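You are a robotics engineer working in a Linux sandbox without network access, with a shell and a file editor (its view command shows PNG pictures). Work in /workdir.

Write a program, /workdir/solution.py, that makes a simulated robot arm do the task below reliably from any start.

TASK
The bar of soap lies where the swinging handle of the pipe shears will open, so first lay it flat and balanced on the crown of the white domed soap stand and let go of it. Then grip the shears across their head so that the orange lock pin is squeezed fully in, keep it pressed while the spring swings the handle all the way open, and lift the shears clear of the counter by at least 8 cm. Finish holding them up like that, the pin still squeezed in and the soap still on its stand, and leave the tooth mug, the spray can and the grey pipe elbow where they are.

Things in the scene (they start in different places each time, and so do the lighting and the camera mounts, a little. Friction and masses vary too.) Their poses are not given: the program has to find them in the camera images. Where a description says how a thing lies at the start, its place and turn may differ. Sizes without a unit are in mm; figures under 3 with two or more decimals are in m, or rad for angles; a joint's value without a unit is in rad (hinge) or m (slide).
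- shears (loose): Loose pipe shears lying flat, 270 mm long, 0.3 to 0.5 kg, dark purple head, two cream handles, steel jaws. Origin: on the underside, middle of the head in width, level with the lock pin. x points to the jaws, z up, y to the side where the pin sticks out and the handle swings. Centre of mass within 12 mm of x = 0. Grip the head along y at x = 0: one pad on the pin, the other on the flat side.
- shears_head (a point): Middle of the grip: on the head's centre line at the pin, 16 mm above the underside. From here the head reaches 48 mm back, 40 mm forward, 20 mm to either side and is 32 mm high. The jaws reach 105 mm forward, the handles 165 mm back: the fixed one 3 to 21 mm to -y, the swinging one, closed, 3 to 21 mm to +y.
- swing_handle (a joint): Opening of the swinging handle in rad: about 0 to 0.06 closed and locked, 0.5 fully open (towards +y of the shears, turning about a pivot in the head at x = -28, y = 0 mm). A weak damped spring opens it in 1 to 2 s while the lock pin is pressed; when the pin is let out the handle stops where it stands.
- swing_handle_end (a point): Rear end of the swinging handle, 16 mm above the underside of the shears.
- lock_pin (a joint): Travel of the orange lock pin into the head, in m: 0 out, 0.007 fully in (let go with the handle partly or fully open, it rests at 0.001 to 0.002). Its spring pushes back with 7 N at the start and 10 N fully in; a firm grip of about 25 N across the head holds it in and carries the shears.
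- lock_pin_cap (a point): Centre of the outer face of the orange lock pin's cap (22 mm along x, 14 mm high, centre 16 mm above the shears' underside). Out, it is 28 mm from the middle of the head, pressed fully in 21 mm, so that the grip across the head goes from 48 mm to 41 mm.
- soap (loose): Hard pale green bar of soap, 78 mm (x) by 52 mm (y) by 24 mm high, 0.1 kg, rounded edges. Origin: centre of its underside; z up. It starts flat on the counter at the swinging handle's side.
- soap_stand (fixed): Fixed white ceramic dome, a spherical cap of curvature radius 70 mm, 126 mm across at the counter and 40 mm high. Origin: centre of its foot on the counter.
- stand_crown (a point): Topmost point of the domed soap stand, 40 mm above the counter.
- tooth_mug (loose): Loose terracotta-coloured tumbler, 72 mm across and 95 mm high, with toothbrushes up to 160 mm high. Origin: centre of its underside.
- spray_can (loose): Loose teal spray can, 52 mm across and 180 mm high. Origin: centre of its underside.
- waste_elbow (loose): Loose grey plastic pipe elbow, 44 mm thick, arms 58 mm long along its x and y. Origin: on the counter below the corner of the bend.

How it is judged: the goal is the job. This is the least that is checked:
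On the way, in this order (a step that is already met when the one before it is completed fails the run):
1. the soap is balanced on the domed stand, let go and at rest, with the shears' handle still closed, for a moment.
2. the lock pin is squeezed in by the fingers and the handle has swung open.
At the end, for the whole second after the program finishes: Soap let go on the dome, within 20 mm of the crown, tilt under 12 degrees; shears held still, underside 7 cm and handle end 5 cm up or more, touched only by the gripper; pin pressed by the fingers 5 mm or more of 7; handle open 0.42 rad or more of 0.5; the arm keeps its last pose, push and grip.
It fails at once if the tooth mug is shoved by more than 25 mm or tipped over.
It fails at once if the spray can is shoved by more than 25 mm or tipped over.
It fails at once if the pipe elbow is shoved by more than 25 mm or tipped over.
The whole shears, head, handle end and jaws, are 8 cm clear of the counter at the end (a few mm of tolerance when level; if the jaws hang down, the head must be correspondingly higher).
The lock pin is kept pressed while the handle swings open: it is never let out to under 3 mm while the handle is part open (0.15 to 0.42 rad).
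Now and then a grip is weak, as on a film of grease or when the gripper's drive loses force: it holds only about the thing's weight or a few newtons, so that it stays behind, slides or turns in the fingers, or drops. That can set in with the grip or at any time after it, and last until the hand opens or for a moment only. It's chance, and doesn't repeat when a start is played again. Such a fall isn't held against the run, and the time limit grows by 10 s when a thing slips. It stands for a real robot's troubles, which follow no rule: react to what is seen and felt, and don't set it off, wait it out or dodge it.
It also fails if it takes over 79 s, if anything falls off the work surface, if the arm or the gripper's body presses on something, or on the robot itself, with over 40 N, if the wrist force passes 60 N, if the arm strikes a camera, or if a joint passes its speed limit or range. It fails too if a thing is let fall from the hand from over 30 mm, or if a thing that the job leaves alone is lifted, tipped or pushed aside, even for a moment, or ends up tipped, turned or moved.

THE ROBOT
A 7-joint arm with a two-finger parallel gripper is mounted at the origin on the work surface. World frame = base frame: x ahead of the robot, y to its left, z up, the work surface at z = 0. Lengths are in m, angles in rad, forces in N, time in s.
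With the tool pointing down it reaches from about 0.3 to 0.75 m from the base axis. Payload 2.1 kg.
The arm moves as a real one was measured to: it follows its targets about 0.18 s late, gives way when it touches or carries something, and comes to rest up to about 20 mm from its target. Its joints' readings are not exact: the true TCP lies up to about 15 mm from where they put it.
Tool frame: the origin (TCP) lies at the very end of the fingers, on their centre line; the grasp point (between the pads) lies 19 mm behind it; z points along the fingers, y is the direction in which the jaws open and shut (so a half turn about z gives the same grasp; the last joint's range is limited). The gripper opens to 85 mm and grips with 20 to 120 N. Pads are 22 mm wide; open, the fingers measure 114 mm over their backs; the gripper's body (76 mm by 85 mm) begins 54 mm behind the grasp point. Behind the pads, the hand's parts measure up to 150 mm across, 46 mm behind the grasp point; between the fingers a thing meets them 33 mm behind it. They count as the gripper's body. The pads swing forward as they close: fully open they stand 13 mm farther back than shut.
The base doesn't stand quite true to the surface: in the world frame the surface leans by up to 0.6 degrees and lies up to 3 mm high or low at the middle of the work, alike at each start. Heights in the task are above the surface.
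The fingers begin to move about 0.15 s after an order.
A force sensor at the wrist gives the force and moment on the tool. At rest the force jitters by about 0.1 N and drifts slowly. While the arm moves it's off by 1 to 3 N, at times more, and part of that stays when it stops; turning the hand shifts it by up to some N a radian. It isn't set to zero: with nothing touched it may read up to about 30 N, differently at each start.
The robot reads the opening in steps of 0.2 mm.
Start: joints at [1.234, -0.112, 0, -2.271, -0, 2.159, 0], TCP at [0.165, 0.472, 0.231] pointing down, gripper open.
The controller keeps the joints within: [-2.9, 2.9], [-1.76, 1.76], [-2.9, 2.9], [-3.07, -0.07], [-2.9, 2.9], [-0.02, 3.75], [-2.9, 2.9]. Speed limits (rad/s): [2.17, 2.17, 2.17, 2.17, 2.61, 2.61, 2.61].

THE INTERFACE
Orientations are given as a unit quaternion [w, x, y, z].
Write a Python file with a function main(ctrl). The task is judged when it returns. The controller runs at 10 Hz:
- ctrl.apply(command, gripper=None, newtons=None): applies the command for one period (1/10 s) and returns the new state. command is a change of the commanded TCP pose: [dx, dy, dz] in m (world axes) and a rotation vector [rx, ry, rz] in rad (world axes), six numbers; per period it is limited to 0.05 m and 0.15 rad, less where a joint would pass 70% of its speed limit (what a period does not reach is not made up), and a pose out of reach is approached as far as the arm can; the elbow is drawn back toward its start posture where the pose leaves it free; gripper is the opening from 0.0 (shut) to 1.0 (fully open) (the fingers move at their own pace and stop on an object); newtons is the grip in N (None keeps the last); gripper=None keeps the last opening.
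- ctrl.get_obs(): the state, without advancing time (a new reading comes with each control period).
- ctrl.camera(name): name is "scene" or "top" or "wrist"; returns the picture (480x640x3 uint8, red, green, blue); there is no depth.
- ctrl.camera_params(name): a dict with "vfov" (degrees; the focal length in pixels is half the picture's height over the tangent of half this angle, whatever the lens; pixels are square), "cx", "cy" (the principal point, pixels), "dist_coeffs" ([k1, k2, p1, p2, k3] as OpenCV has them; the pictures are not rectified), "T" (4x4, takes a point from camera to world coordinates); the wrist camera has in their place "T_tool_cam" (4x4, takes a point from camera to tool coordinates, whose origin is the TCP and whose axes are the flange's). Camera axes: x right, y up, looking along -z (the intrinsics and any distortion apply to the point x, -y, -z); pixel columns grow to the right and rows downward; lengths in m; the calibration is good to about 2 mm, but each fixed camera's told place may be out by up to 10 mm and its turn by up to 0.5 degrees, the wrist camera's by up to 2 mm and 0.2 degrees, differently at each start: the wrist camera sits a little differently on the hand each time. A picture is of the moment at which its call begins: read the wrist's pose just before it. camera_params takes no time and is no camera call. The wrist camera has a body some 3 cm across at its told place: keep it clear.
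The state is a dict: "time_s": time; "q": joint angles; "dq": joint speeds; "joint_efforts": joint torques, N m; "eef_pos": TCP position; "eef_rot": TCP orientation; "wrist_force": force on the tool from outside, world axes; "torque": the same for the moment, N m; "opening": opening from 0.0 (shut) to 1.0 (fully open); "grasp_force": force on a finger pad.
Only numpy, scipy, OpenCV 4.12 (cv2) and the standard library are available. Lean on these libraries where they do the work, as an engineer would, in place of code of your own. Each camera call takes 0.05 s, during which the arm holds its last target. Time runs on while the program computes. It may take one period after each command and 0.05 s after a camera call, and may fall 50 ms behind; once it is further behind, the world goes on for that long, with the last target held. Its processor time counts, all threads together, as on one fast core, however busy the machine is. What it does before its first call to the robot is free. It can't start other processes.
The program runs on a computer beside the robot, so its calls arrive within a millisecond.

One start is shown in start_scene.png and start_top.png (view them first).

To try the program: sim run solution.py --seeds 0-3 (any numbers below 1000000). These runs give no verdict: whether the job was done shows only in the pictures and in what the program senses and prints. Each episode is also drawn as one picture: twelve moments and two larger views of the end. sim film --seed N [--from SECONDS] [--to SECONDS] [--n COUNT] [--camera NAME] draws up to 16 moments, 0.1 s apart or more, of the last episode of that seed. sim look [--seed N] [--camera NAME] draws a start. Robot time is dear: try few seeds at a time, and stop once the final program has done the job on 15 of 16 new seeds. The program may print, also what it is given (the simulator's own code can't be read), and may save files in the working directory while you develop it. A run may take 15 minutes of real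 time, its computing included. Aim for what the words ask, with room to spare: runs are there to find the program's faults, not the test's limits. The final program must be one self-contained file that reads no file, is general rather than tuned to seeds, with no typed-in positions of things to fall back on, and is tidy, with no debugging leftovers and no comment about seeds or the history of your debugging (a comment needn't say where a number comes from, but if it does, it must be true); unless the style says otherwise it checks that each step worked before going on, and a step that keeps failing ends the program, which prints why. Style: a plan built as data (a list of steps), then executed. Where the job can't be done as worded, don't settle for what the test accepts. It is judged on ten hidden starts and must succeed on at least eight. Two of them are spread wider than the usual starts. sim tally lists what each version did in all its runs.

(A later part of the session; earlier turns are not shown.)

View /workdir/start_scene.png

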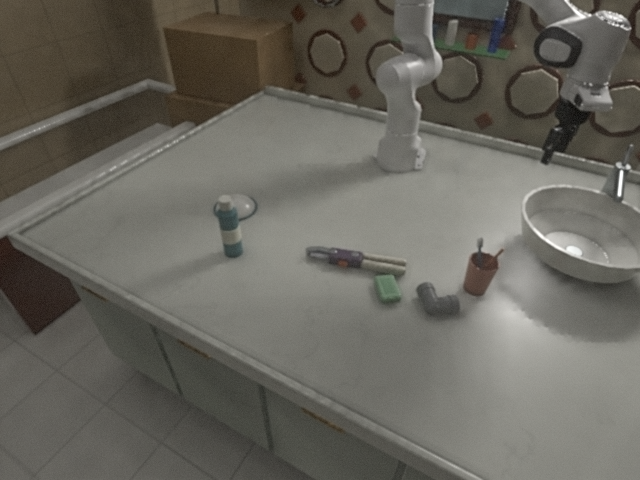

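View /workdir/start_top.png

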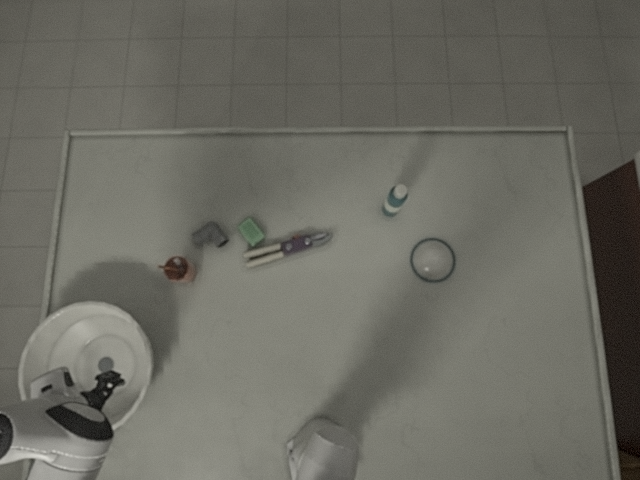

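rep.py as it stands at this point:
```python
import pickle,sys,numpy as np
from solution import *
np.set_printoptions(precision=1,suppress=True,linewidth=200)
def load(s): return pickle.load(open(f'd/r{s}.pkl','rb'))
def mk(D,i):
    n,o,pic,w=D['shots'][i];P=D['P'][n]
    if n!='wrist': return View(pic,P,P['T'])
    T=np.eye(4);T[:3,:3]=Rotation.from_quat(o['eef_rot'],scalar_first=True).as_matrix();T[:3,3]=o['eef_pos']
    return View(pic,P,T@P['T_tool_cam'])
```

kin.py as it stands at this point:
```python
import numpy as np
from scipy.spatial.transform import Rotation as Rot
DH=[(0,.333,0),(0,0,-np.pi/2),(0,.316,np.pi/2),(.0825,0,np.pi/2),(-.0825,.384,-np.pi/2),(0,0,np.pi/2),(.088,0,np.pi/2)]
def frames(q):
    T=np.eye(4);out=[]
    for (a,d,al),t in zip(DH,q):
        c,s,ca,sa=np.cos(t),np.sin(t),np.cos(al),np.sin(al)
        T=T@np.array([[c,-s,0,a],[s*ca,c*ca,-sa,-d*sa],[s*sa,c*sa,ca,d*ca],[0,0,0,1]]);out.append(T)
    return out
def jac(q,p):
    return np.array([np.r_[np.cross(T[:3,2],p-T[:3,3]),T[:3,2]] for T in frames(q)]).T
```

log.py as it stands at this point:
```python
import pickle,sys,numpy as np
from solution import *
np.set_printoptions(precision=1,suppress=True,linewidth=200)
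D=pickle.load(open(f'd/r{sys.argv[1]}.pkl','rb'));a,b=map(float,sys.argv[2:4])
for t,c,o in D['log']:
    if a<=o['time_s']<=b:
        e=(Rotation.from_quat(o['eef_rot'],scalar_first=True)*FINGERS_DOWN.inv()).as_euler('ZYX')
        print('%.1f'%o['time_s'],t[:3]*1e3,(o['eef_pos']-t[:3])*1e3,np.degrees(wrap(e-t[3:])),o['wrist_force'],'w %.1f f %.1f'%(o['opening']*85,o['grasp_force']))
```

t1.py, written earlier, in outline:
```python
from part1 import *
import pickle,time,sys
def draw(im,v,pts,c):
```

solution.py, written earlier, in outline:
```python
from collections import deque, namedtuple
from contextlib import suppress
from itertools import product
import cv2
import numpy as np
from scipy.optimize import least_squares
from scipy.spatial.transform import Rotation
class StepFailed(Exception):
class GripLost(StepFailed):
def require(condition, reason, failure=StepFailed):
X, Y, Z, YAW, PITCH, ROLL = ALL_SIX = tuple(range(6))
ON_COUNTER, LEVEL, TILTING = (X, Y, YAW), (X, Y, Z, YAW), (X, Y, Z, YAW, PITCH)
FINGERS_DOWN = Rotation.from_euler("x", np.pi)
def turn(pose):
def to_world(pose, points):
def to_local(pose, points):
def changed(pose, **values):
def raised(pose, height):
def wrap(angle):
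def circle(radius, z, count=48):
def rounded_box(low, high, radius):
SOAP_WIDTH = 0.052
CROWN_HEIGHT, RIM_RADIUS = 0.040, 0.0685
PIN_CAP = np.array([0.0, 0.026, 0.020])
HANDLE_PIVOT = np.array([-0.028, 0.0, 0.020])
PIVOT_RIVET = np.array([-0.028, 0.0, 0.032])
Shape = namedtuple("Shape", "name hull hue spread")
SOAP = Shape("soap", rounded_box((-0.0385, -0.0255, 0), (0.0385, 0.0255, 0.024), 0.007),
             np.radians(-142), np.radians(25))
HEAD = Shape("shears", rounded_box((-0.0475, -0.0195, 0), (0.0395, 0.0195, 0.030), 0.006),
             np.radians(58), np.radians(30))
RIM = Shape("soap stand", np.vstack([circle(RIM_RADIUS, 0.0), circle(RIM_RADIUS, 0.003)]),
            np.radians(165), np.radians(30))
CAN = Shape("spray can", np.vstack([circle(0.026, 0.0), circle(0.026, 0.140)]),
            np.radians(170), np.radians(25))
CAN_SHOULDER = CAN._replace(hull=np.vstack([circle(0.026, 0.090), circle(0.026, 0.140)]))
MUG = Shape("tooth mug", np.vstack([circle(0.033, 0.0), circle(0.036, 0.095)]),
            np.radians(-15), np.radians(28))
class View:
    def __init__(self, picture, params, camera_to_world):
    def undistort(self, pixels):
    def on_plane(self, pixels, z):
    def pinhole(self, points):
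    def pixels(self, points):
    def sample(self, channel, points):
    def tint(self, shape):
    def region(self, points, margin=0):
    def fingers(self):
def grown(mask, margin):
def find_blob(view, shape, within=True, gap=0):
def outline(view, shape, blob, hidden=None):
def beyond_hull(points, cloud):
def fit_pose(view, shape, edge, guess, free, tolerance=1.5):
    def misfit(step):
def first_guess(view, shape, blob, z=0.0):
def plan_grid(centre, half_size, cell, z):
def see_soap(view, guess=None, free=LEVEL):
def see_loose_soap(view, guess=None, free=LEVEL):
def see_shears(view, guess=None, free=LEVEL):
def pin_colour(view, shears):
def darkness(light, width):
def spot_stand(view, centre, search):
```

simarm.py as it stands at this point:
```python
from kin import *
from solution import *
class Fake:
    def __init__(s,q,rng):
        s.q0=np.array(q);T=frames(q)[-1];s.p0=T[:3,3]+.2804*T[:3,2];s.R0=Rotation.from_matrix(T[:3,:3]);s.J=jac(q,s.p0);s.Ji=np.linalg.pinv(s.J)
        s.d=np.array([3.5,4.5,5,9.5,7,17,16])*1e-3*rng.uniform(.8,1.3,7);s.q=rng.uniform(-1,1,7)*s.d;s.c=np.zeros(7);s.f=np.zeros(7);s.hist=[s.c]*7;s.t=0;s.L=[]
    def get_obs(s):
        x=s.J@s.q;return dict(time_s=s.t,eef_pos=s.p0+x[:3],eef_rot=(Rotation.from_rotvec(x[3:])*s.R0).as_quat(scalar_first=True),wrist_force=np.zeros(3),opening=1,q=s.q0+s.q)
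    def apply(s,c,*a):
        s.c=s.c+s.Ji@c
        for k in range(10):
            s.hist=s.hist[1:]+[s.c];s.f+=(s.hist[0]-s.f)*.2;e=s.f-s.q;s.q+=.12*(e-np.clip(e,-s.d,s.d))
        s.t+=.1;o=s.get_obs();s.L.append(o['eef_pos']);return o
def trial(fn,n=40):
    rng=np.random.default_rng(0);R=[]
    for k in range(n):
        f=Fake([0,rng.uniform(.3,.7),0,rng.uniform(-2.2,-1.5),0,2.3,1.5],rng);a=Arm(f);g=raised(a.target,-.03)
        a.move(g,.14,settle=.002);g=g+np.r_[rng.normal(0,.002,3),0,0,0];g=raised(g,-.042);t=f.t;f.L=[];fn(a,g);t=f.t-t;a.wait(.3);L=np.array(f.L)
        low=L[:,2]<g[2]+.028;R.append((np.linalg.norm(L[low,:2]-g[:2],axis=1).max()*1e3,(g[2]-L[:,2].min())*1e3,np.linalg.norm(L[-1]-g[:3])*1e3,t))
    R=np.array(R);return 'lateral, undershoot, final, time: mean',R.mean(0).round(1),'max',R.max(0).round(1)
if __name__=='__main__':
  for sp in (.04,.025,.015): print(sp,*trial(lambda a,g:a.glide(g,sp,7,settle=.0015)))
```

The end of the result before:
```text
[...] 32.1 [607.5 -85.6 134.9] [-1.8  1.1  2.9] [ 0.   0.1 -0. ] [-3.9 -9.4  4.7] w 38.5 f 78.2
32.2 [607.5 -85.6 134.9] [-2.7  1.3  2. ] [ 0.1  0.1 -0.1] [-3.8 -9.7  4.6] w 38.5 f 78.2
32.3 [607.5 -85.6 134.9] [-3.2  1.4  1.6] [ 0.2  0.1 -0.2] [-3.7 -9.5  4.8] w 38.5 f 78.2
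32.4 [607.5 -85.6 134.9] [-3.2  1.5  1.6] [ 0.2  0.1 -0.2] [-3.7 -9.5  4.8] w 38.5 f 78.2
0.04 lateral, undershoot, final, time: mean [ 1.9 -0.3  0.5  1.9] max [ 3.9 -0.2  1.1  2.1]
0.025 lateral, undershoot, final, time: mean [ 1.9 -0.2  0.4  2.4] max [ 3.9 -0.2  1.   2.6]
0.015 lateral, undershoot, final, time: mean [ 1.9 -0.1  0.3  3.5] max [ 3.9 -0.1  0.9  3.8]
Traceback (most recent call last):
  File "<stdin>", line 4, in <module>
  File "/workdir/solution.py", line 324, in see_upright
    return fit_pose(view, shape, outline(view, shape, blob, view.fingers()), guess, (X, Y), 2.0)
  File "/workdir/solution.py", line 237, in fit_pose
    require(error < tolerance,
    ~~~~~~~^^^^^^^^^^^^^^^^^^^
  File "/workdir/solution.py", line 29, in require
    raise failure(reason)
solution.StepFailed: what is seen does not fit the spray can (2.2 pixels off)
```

```bash
cd /workdir; python3 - <<'E'
from rep import *
D=load(7)
for i in (1,9,13,17):
    v=mk(D,i);b=find_blob(v,CAN,v.region(to_world(np.array([.705,-.005,.012,0,0,0]),CAN.hull),25),40);print(i,'can',fit_pose(v,CAN,outline(v,CAN,b,v.fingers()),np.array([.705,-.005,.012,0,0,0]),(X,Y),9)[:3]*1e3,'shears',see_shears(v)[:3]*1e3)
E
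cat > ident.py <<'E'
from kin import *
from rep import *
from scipy.optimize import least_squares
np.set_printoptions(precision=3)
def data(s):
    D=load(s);o0=D['shots'][0][1];p=o0['eef_pos'].copy();R=Rotation.from_quat(o0['eef_rot'],scalar_first=True);T=[];QC=[];Q=[]
    for t,c,o in D['log']:
        p=p+c[0][:3];R=Rotation.from_rotvec(c[0][3:])*R
        e=np.r_[p-o['eef_pos'],(R*Rotation.from_quat(o['eef_rot'],scalar_first=True).inv()).as_rotvec()]
        T.append(o['time_s']);Q.append(o['q']);QC.append(o['q']+np.linalg.pinv(jac(o['q'],o['eef_pos']))@e)
    return np.array(T),np.array(QC),np.array(Q)
def sim(x,T,qc,q0):
    dl,w,lag,d,b=x;ts=np.arange(T[0],T[-1],.005);u=np.interp(ts-dl,T-.05,qc)+b*1e-3;q=q0;v=0;out=[];k=w*w
    for ui in u:
        v+=.005*k*(ui-q);f=.005*k*d*1e-3;v=v-max(-f,min(f,v));v/=1+.005*k*lag;q+=.005*v;out.append(q)
    return np.interp(T,ts,out)
for s,a,b in ((7,24,31),(7,5,10),(19,24.5,28),(19,41,46),(19,12.5,16)):
  T,QC,Q=data(s);m=(T>a)&(T<b)
  for j in (1,3,5):
    r=least_squares(lambda x:1e3*(sim(x,T[m],QC[m,j],Q[m,j][0])-Q[m,j])[5:],[.03,12,.15,8,0],x_scale=[.02,3,.05,3,3],diff_step=1e-2)
    print(s,a,'j',j+1,'delay,w,lag,dead,bias',r.x,'rms %.2f'%np.sqrt(np.mean(r.fun**2)))
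E
python3 ident.py
```

```text
1 can [708.7 -17.4  12. ] shears [622.  -25.4   4.6]
9 can [718.3 -36.4  12. ] shears [616.8 -23.6   7.4]
13 can [716.  -33.7  12. ] shears [629.4 -27.1   8.9]
17 can [717.6 -32.5  12. ] shears [641.8 -29.8   9. ]
7 24 j 2 delay,w,lag,dead,bias [-0.014  7.14   0.252 20.593  7.333] rms 11.40
7 24 j 4 delay,w,lag,dead,bias [ 0.111  8.157  0.022 23.801 -8.405] rms 5.45
7 24 j 6 delay,w,lag,dead,bias [ 0.159 10.951  0.077 11.307  5.628] rms 1.93
7 5 j 2 delay,w,lag,dead,bias [ 0.05   8.74   0.034 29.174 11.881] rms 7.07
7 5 j 4 delay,w,lag,dead,bias [    0.469 -1065.457     0.499    10.664   -13.012] rms 3.16
7 5 j 6 delay,w,lag,dead,bias [ 0.299 12.434 -0.001 10.525  9.62 ] rms 3.81
19 24.5 j 2 delay,w,lag,dead,bias [ -0.502   2.949   0.299   2.914 -23.118] rms 2.57
19 24.5 j 4 delay,w,lag,dead,bias [ 0.175  8.182  0.113 16.155 -1.051] rms 1.12
19 24.5 j 6 delay,w,lag,dead,bias [ 0.227 16.385  0.038 76.834 55.604] rms 5.13
19 41 j 2 delay,w,lag,dead,bias [-0.335  3.649  0.169 24.25  -8.238] rms 2.40
19 41 j 4 delay,w,lag,dead,bias [ 0.066  6.787  0.165 19.423 -2.193] rms 0.23
19 41 j 6 delay,w,lag,dead,bias [-0.129  7.079  0.292 10.467 -9.495] rms 5.61
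19 12.5 j 2 delay,w,lag,dead,bias [   0.237 1926.143    0.056    8.133   -0.43 ] rms 1.55
19 12.5 j 4 delay,w,lag,dead,bias [ 0.269 55.712  0.016 16.926 -9.773] rms 3.17
19 12.5 j 6 delay,w,lag,dead,bias [ 0.139 25.881  0.095 17.236 14.676] rms 2.55
scipy/optimize/_lsq/trf.py:527: RuntimeWarning: overflow encountered in dot
  cost_new = 0.5 * np.dot(f_new, f_new)
```

```bash
cd /workdir; python3 - <<'E'
from rep import *
D=load(7)
z=lambda a:cv2.resize(a[...,::-1],None,fx=5,fy=5,interpolation=cv2.INTER_CUBIC)
print([ (i,s[0]) for i,s in enumerate(D['shots']) if s[0]!='wrist'])
E
sim film --seed 7 --from 5 --to 13 --n 12 --camera scene; python3 log.py 7 3.8 12.6 | awk 'NR%2'
```

View /workdir/pics/part_2_7.png

```text
[(0, 'top'), (21, 'scene'), (22, 'top')]
picture: /workdir/pics/part_2_7.png
3.9 [735.   78.7 228.1] [-11.5   2.8   2.4] [0.7 0.2 0.3] [ 2.5 -9.1  1.4] w 62.9 f 0.0
4.1 [735.   78.7 214.4] [1.8 2.  5.8] [0.5 0.2 0. ] [ 2.5 -8.9  0.4] w 62.9 f 0.0
4.3 [735.   78.7 190.9] [ 1.6  2.  19.8] [ 0.4  0.9 -0.1] [ 2.1 -9.2  0.8] w 62.9 f 0.0
4.5 [735.   78.7 161.4] [ 4.3  1.6 32.4] [ 0.2  0.5 -0.1] [ 2.7 -8.8  0.8] w 62.9 f 0.0
4.7 [735.   78.7 130. ] [ 4.7  0.6 31.4] [ 0.1  0.3 -0.1] [ 1.6 -9.5  0.7] w 62.9 f 0.0
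4.9 [735.   78.7 100.5] [ 2.4  0.2 26.2] [ 0.1  0.4 -0.1] [ 1.2 -9.3 -0.3] w 62.9 f 0.0
5.1 [735.   78.7  77. ] [ 0.6  0.5 22. ] [ 0.1  0.3 -0.1] [ 1.9 -8.1  0.9] w 62.9 f 0.0
5.3 [735.   78.7  63.3] [-0.3  0.3 14.8] [ 0.   0.3 -0.1] [ 2.  -9.6  0.1] w 62.9 f 0.0
5.5 [735.   78.7  61.5] [-0.4  0.1  4.1] [ 0.   0.2 -0.1] [ 2.  -8.6  0.2] w 62.9 f 0.0
5.7 [735.   78.7  61.5] [0.1 0.1 1.6] [ 0.   0.1 -0. ] [ 1.9 -9.1  0.8] w 62.9 f 0.0
5.9 [735.   78.8  60.9] [0.7 0.2 2. ] [-0. -0.  0.] [ 2.1 -8.9  0.9] w 62.9 f 0.0
6.1 [735.   78.9  56.6] [ 0.2 -0.1  5.1] [-0.  0.  0.] [ 1.9 -9.   0.8] w 62.9 f 0.0
6.3 [735.1  79.2  49.3] [-0.7 -0.2  8.2] [-0.1  0.   0. ] [ 1.9 -9.   1.1] w 62.9 f 0.0
6.5 [735.2  79.6  40.3] [-1.  -0.4  9.1] [-0.1  0.  -0. ] [ 2.  -8.8  0.7] w 62.9 f 0.0
6.7 [735.3  79.9  31.1] [-1.4 -0.5  8.1] [-0.1  0.1 -0. ] [ 1.6 -9.2  0.5] w 62.9 f 0.0
6.9 [735.4  80.2  22.8] [-1.8 -0.5  7.4] [-0.1  0.1 -0. ] [ 1.8 -9.4  0.8] w 62.9 f 0.0
7.1 [735.5  80.5  16.8] [-2.2 -0.4  6.2] [-0.   0.1 -0. ] [ 1.8 -8.9  0.9] w 62.9 f 0.0
7.3 [735.5  80.6  14.6] [-2.6 -0.3  2.8] [-0.   0.1 -0. ] [ 2.  -8.5  0.7] w 62.9 f 0.0
7.5 [735.5  80.6  14.6] [-2.5 -0.2  0.1] [ 0.   0.1 -0. ] [ 1.8 -8.8  0.9] w 62.9 f 0.0
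7.7 [735.5  80.6  14.6] [-0.4  0.1  0.5] [ 0.  -0.1  0. ] [ 2.  -8.8  0.5] w 62.9 f 0.0
7.9 [735.5  80.6  14.6] [0.7 0.1 0.6] [ 0.  -0.2  0. ] [ 1.8 -9.   0.8] w 62.9 f 0.0
8.1 [735.5  80.6  14.6] [ 0.5 -0.  -0.1] [-0.  -0.1  0. ] [ 1.9 -8.8  0.7] w 57.2 f 0.0
8.3 [735.5  80.6  14.6] [1.8 0.4 0.8] [ 0.  -0.3  0. ] [ 1.9 -9.1 -0.1] w 51.0 f 38.6
8.5 [735.5  80.6  19.7] [ 1.7  0.3 -4.9] [-0.  -0.3  0. ] [ 2.  -8.7  0.8] w 51.0 f 38.8
8.7 [735.5  80.6  32.7] [  2.9   0.2 -16.7] [ 0.  -0.4  0. ] [ 2.2 -9.1 -0.3] w 51.0 f 38.7
8.9 [735.5  80.6  49.5] [  5.6   0.4 -24.4] [ 0.  -0.7  0. ] [ 1.7 -9.2 -0.9] w 51.0 f 38.7
9.1 [735.5  80.6  66.3] [  4.4   0.6 -18.2] [-0.  -0.3  0.1] [ 2.4 -9.5 -1.3] w 51.0 f 38.7
9.3 [735.5  80.6  79.3] [ 3.8  0.6 -7.3] [-0.  -0.2  0.1] [ 2.6 -9.   0.4] w 51.0 f 38.7
9.5 [735.5  80.6  84.5] [ 3.6  0.2 -3.3] [-0.  -0.2  0.1] [ 1.6 -9.1  0.4] w 51.0 f 38.7
9.7 [735.5  80.6  84.5] [ 2.1 -0.  -4.6] [-0. -0. -0.] [ 1.7 -9.  -0.2] w 51.0 f 38.7
10.0 [725.7  86.2  84.5] [10.6 -5.3 -5.6] [-0.1  0.1 -0. ] [ 2.5 -9.2 -0.2] w 51.0 f 38.7
10.2 [700.7 100.6  84.6] [ 25.  -14.6  -5.1] [-0.3  0.8  0.2] [ 2.5 -9.6 -0.6] w 51.0 f 38.7
10.4 [667.2 119.8  84.7] [ 37.7 -19.   -3. ] [-0.4  0.8  0.4] [ 1.5 -9.9  0.1] w 51.0 f 38.7
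10.6 [632.1 139.9  84.9] [ 39.9 -15.9  -1.7] [-0.3  0.6  0.2] [ 2.1 -9.1  1.2] w 51.0 f 38.7
10.8 [602.1 157.2  85. ] [ 31.4 -12.   -0.9] [-0.2  0.7  0.1] [ 1.3 -8.9  0.1] w 51.0 f 38.7
11.0 [583.8 167.7  85.1] [16.4 -8.9  0. ] [-0.1  0.7 -0. ] [ 2.1 -8.5 -0.8] w 51.0 f 38.7
11.2 [581.2 172.3  85.1] [-0.6 -7.   1. ] [-0.   0.6 -0.1] [ 1.2 -8.4  0.1] w 51.0 f 38.7
11.4 [581.1 193.6  85.2] [ -4.9 -23.8   1.5] [-0.2  0.4 -0.1] [ 2.2 -9.4 -0.5] w 51.0 f 38.7
11.6 [580.9 226.8  85.4] [ -9.4 -37.5   2. ] [-0.3  0.2 -0.1] [ 1.7 -9.9 -0.8] w 51.0 f 38.7
11.8 [580.7 262.5  85.5] [-10.9 -36.4   5.6] [-0.2 -0.6  0.1] [ 0.8 -9.6 -1.1] w 51.0 f 38.7
12.0 [580.6 291.   85.7] [ -7.9 -27.4   4.5] [-0.  -0.9  0.3] [ 2.5 -7.7  0. ] w 51.0 f 38.7
12.2 [580.5 302.6  85.7] [ -4.8 -13.4   0.6] [ 0.1 -0.5  0.2] [ 1.5 -8.2 -0.5] w 51.0 f 38.7
12.4 [580.5 302.6  85.7] [-1.4 -2.9 -1.6] [ 0.1 -0.3  0.2] [ 1.8 -8.2 -0. ] w 51.0 f 38.7
12.6 [580.5 302.6  85.7] [ 0.1 -2.2 -1.6] [ 0.1 -0.3  0.2] [ 1.7 -9.1  0.1] w 51.0 f 38.7
```

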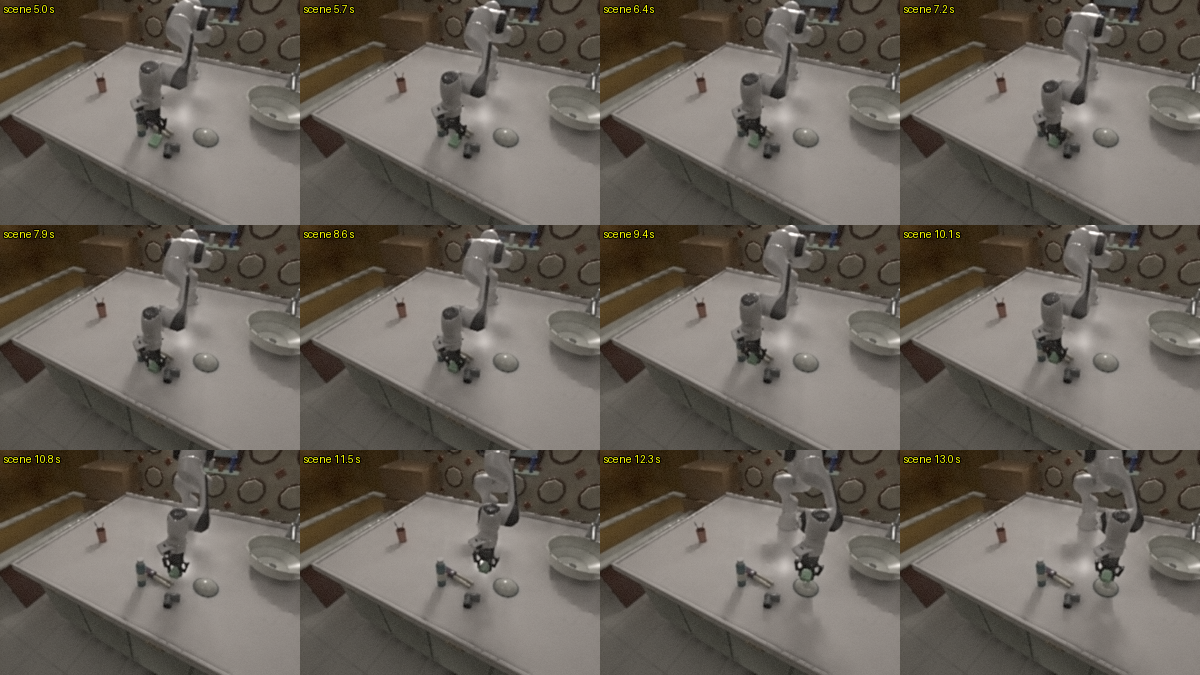

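```bash
cd /workdir; python3 - <<'E'
from rep import *
from t1 import draw
D=load(7);s0=pickle.load(open('d/s7.pkl','rb'))
def up(a,k): return cv2.resize(a[...,::-1],None,fx=k,fy=k,interpolation=cv2.INTER_CUBIC)
row=[]
for i in (1,9,13):
    v=mk(D,i);g=np.array([.705,-.015,.012,0,0,0]);b=find_blob(v,CAN,v.region(to_world(g,CAN.hull),25),40);e=outline(v,CAN,b,v.fingers());p=fit_pose(v,CAN,e,g,(X,Y),9)
    im=up(D['shots'][i][2],3)
    for z in (0,.04,.09,.14,.18): draw(im,v,to_world(p,circle(.026 if z<.17 else .018,z)),(0,255,255))
    for q in e: cv2.circle(im,(q[0]*3+1,q[1]*3+1),1,(0,0,255),-1)
    c=(v.pixels(p[None,:3]+[0,0,.1])[0]*3).astype(int);row.append(im[c[1]-300:c[1]+300,c[0]-300:c[0]+300])
v=mk(D,21);c=v.pixels(np.array([[.71,-.02,.09]]))[0].astype(int)
r2=[up(a[c[1]-50:c[1]+50,c[0]-50:c[0]+50],6) for a in (s0['scene'][1],D['shots'][21][2])]
o=D['shots'][21][1];h=np.r_[o['eef_pos'],(Rotation.from_quat(o['eef_rot'],scalar_first=True)*FINGERS_DOWN.inv()).as_euler('ZYX')]
r2.append(r2[0]*0)
r3=[]
for DD,i in ((load(7),21),(load(19),27),(load(0),21)):
    v=mk(DD,i);o=DD['shots'][i][1];h=np.r_[o['eef_pos'],(Rotation.from_quat(o['eef_rot'],scalar_first=True)*FINGERS_DOWN.inv()).as_euler('ZYX')]
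    im=cv2.convertScaleAbs(up(DD['shots'][i][2],4),alpha=1.6);P=v.pixels(to_world(h,hand_points(o['opening']*.085)))*4+1.5
    for q in P: cv2.circle(im,tuple(q.astype(int)),1,(0,0,255),-1)
    c=P.mean(0).astype(int);r3.append(im[max(c[1]-350,0):max(c[1]-350,0)+600,c[0]-300:c[0]+300])
cv2.imwrite('m.png',np.vstack([np.hstack(row),np.hstack(r2),np.hstack(r3)]))
E
```

View /workdir/m.png

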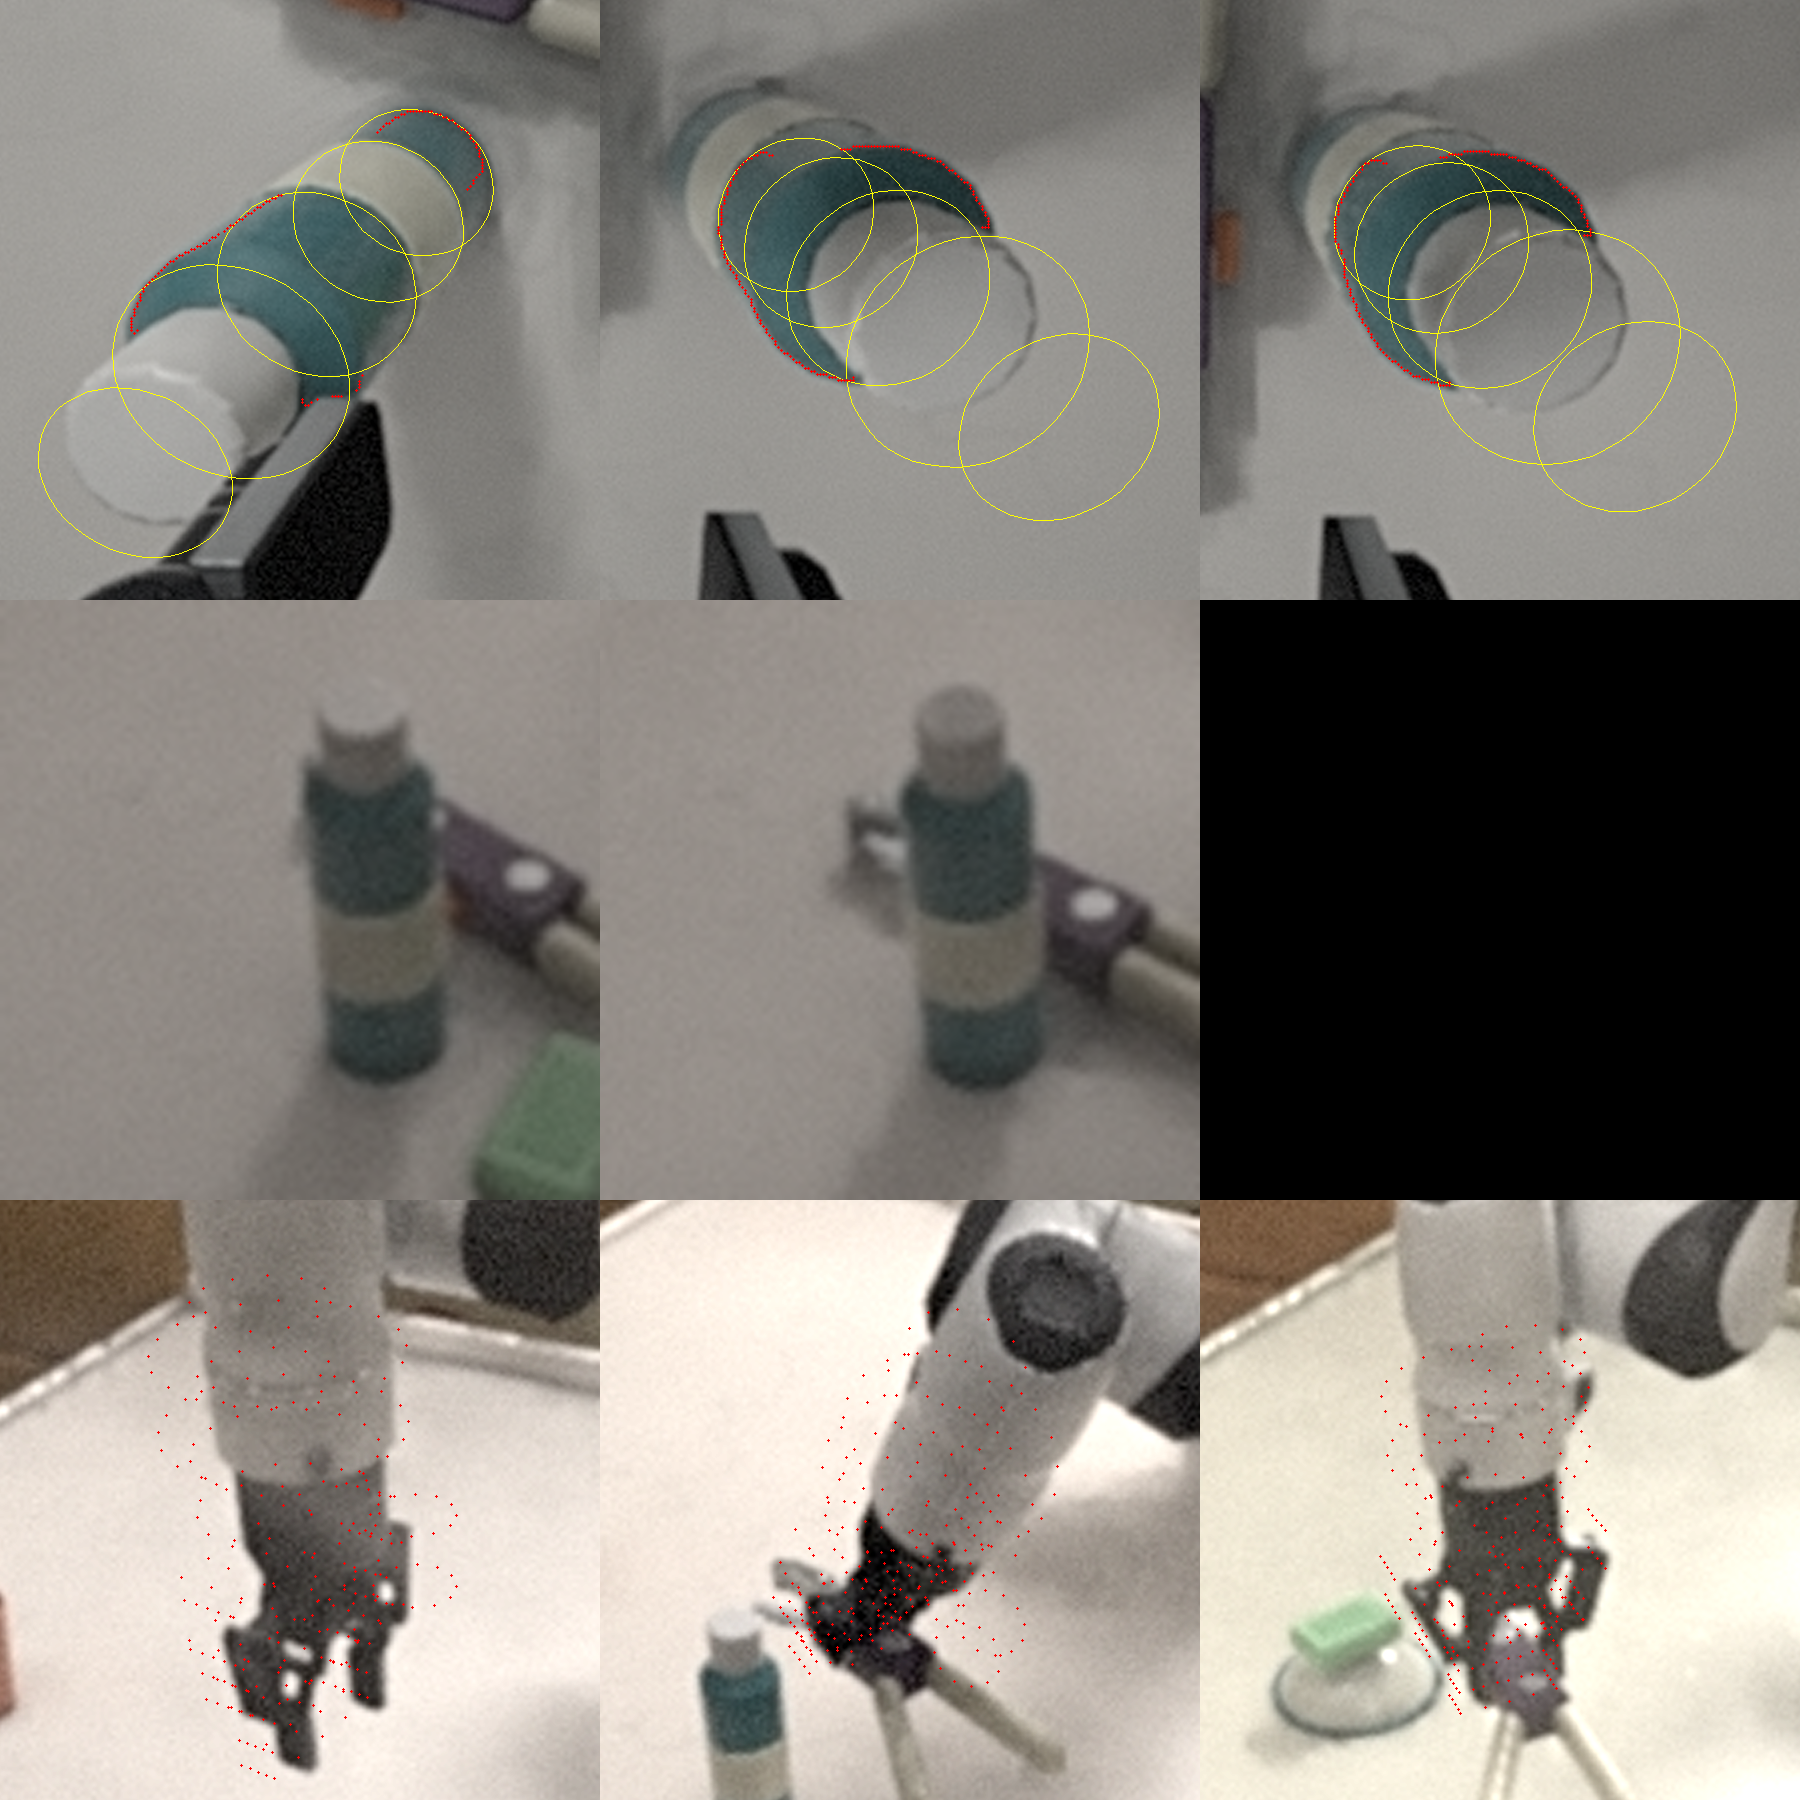

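```bash
cd /workdir; python3 - <<'E'
from rep import *
import solution as S
R=[(load(0),(1,),(.757,.02,.013)),(load(7),(1,9,13),(.707,-.017,.012)),(load(19),(1,9,18),(.69,-.12,.017))]
for z1,z2 in ((.09,.14),(.09,.133),(.085,.133),(.095,.14)):
  sh=CAN._replace(hull=np.vstack([circle(.026,z1),circle(.026,z2)]));print(z1,z2)
  for D,I,g in R:
    g=np.r_[g,0,0,0];out=[]
    v=mk(D,0);top=spot_upright(v,sh)-see_soap(v,None,ON_COUNTER)+see_soap(mk(D,1));g[2]=top[2]
    for i in I:
        v=mk(D,i);b=find_blob(v,sh,v.region(to_world(top,sh.hull),10));e=outline(v,sh,b,v.fingers());p=fit_pose(v,sh,e,changed(top,yaw=0),(X,Y),99)
        r=np.percentile(np.abs(beyond_hull(v.undistort(e)*v.focal,v.pinhole(to_world(p,sh.hull))*v.focal)+.5),70);out.append(np.r_[p[:2]*1e3,r])
    print('  top',top[:3]*1e3,*out)
E
python3 - <<'E'
s=open('/workdir/simarm.py').read()
s=s.replace("s.f+=(s.hist[0]-s.f)*.2;e=s.f-s.q;s.q+=.12*(e-np.clip(e,-s.d,s.d))","k=np.array([60,55,60,46,150,150,150]);s.f+=.01*k*(s.hist[0]-s.q);s.f-=np.clip(s.f,-.01*k*s.d,.01*k*s.d);s.f/=1+.01*k*.165;s.q+=.01*s.f").replace("rng.uniform(.8,1.3,7)","rng.uniform(.8,2,7)").replace("rng.uniform(.3,.7),0,rng.uniform(-2.2,-1.5),0,2.3,1.5]","rng.uniform(.3,.7),0,rng.uniform(-2.2,-1.5),rng.choice([0,.7]),2.3,1.5]")
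s=s[:s.index("if __name__")]+'''
def gated(a,goal,speed,cor,gain):
    start=a.target;n=int(np.linalg.norm(goal[:3]-start[:3])/speed/.1)+3;k=0;t=0
    while k<n and t<80:
        t+=1
        if np.linalg.norm(a.error[:2])<cor: k+=1
        s=k/n;a.tick(start+s*s*(3-2*s)*(goal-start),gain)
    a.glide(goal,.04,7,settle=.0015)
def two(a,g):
    a.glide(raised(g,.028),.04,7,settle=.0012);a.glide(g,.03,7,settle=.0015)
if __name__=='__main__':
  for sp in (.04,.02): print(sp,*trial(lambda a,g:a.glide(g,sp,7,settle=.0015)))
  for sp,cor,gain in ((.04,.0015,.3),(.025,.0015,.3),(.025,.001,.3),(.025,.0015,.22),(.025,.0015,.4)): print(sp,cor,gain,*trial(lambda a,g:gated(a,g,sp,cor,gain)))
  print(*trial(two))
'''
open('/workdir/simarm.py','w').write(s)
E
python3 simarm.py
```

```text
0.09 0.14
  top [763.1  17.5  16.4] [756.8  20.7   2.7]
  top [709.2 -15.   18.5] [705.8 -14.5   3. ] [701.7 -16.3   2.9] [702.1 -17.6   3. ]
  top [ 683.8 -127.7   19.4] [ 684.9 -127.6    1.6] [ 680.3 -127.9    3.2] [ 680.5 -128.6    3.3]
0.09 0.133
  top [763.   17.5  16.4] [756.5  20.7   2.1]
  top [709.1 -15.   18.5] [705.7 -14.5   1.6] [701.6 -16.1   2.4] [701.9 -17.5   2.6]
  top [ 683.7 -127.7   19.4] [ 684.6 -127.6    1.5] [ 680.  -127.9    2.5] [ 680.2 -128.4    2.8]
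0.085 0.133
  top [765.   17.6  16.4] [759.   21.7   2. ]
  top [711.  -14.9  18.5] [707.5 -16.3   2. ] [702.5 -16.9   2.2] [702.6 -18.1   2.5]
  top [ 685.3 -128.1   19.4] [ 686.  -130.8    1.4] [ 681.1 -129.6    2.7] [ 681.2 -130.1    2.6]
0.095 0.14
  top [761.1  17.3  16.4] [754.5  19.4   3.6]
  top [707.3 -15.   18.5] [704.1 -12.4   2.4] [700.8 -15.6   3.1] [701.6 -17.2   2.9]
  top [ 682.2 -127.3   19.4] [ 683.8 -123.9    1.5] [ 679.  -126.2    3.6] [ 679.1 -127.     3.9]
0.04 lateral, undershoot, final, time: mean [ 2.4 -0.3  0.6  1.9] max [5.6 0.4 1.4 2.6]
0.02 lateral, undershoot, final, time: mean [ 2.2 -0.2  0.4  2.8] max [5.2 0.6 1.2 3.1]
0.04 0.0015 0.3 lateral, undershoot, final, time: mean [2.3 0.4 0.8 2.7] max [5.7 2.5 2.  7.8]
0.025 0.0015 0.3 lateral, undershoot, final, time: mean [ 2.1 -0.   0.4  3.1] max [5.2 1.5 1.3 8.1]
0.025 0.001 0.3 lateral, undershoot, final, time: mean [2.1 0.2 0.4 4. ] max [4.4 2.  1.  9.2]
0.025 0.0015 0.22 lateral, undershoot, final, time: mean [ 2.  -0.1  0.5  3.3] max [5.3 1.6 1.9 9.6]
0.025 0.0015 0.4 lateral, undershoot, final, time: mean [2.3 0.1 0.5 3.1] max [4.7 1.5 1.8 8.7]
lateral, undershoot, final, time: mean [ 2.7 -0.1  0.7  4. ] max [8.1 1.9 1.9 6.9]
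```

```bash
cd /workdir; cat > sim2.py <<'E'
from simarm import *
import simarm,solution
CFG={}
class A2(solution.Arm):
    def tick(self,target=None,gain=0.0):
        if not hasattr(self,'ff'): self.ff=np.zeros(7);self.qprev=self.state['q']
        gain=CFG['g'] if gain>.2 else gain
        expected=np.average(self.recent,axis=0,weights=CFG.get('w',(1,2,1)));pose=self.pose()
        error=expected-pose;d=gain*(error+CFG['p']*(error-self.error));self.error=error
        self.recent.append(self.target);old=self.target
        if target is not None: self.target=target
        if gain and CFG.get('ff'):
            J=jac(self.state['q'],pose[:3]);y,p=pose[3:5]
            E=np.eye(6);E[3:,3:]=np.c_[[0,0,1],[-np.sin(y),np.cos(y),0],[np.cos(y)*np.cos(p),np.sin(y)*np.cos(p),-np.sin(p)]]
            J=np.linalg.solve(E,J);Ji=np.linalg.pinv(J)
            want=Ji@(self.target-pose)
            dq=(self.state['q']-self.qprev)/.1
            D=np.array([3.5,4.5,5,9.5,7,17,16])*1e-3
            if CFG['mode']=='stuck':
                push=np.clip(want*CFG['k'],-D*CFG['ff'],D*CFG['ff'])*(dq*np.sign(want)<.004)
            else:
                new=np.clip(self.ff+CFG['k']*Ji@(self.target-old)+CFG.get('ke',0)*Ji@error,-D*CFG['ff'],D*CFG['ff']);push=new-self.ff;self.ff=new
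            d=d+J@push
        self.qprev=self.state['q']
        self.trim=self.trim+d
        goal=self.target+self.trim;swing=(turn(goal)*turn(self.sent).inv()).as_rotvec()
        self.state=self.ctrl.apply(np.r_[goal[:3]-self.sent[:3],swing]);self.sent=goal
simarm.Arm=A2
def run(**c):
    CFG.clear();CFG.update(c);print(c,*trial(lambda a,g:a.glide(g,c.get('v',.035),7,settle=.0015),30),flush=True)
if __name__=='__main__':
  for g,p in ((.3,1.5),(.3,.7),(.2,1.5),(.2,3),(.4,1.5),(.12,3)): run(g=g,p=p)
  run(g=.3,p=1.5,w=(2,1,0))
  for k,ff in ((.3,.3),(.5,.5),(1,.3)): run(g=.2,p=1.5,mode='stuck',k=k,ff=ff)
  for k,ke,ff in ((10,0,1),(30,0,1),(10,.5,1),(10,0,1.4),(3,.3,1.2)): run(g=.25,p=1.5,mode='ff',k=k,ke=ke,ff=ff)
E
python3 sim2.py
```

```text
{'g': 0.3, 'p': 1.5} lateral, undershoot, final, time: mean [ 2.4 -0.1  0.4  2. ] max [5.3 0.2 1.4 2.6]
{'g': 0.3, 'p': 0.7} lateral, undershoot, final, time: mean [ 3.  -0.2  0.9  2.2] max [7.8 2.5 2.6 4.1]
{'g': 0.2, 'p': 1.5} lateral, undershoot, final, time: mean [ 2.4 -0.4  0.7  2.1] max [ 5.7 -0.2  1.5  3.8]
{'g': 0.2, 'p': 3} lateral, undershoot, final, time: mean [ 2.2 -0.4  0.7  2.1] max [ 5.5 -0.1  1.4  3.9]
{'g': 0.4, 'p': 1.5} lateral, undershoot, final, time: mean [3.2 0.8 0.9 2.2] max [7.  2.1 2.6 4.1]
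{'g': 0.12, 'p': 3} lateral, undershoot, final, time: mean [ 2.3 -0.6  1.   2.4] max [ 5.5 -0.   1.9  4. ]
{'g': 0.3, 'p': 1.5, 'w': (2, 1, 0)} lateral, undershoot, final, time: mean [ 2.2 -0.3  0.5  2.1] max [5.1 0.3 1.5 2.7]
{'g': 0.2, 'p': 1.5, 'mode': 'stuck', 'k': 0.3, 'ff': 0.3} lateral, undershoot, final, time: mean [ 2.4 -0.3  0.7  2.1] max [5.4 0.7 1.8 4. ]
{'g': 0.2, 'p': 1.5, 'mode': 'stuck', 'k': 0.5, 'ff': 0.5} lateral, undershoot, final, time: mean [2.7 0.1 0.8 2.3] max [5.2 1.6 1.6 4.1]
{'g': 0.2, 'p': 1.5, 'mode': 'stuck', 'k': 1, 'ff': 0.3} lateral, undershoot, final, time: mean [2.6 0.2 1.1 2.2] max [5.9 3.  3.3 4.1]
{'g': 0.25, 'p': 1.5, 'mode': 'ff', 'k': 10, 'ke': 0, 'ff': 1} lateral, undershoot, final, time: mean [ 3.  -0.2  0.6  2.2] max [6.1 3.9 1.4 4. ]
{'g': 0.25, 'p': 1.5, 'mode': 'ff', 'k': 30, 'ke': 0, 'ff': 1} lateral, undershoot, final, time: mean [ 3.1 -0.1  0.6  2.2] max [5.5 3.9 1.4 3.6]
{'g': 0.25, 'p': 1.5, 'mode': 'ff', 'k': 10, 'ke': 0.5, 'ff': 1} lateral, undershoot, final, time: mean [2.4 0.3 0.6 2.2] max [5.1 3.6 2.3 4.1]
{'g': 0.25, 'p': 1.5, 'mode': 'ff', 'k': 10, 'ke': 0, 'ff': 1.4} lateral, undershoot, final, time: mean [ 3.6 -0.1  0.6  2.2] max [7.1 3.8 1.2 3.4]
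{'g': 0.25, 'p': 1.5, 'mode': 'ff', 'k': 3, 'ke': 0.3, 'ff': 1.2} lateral, undershoot, final, time: mean [ 2.3 -0.1  0.6  2.1] max [5.  1.4 2.1 4.1]
```

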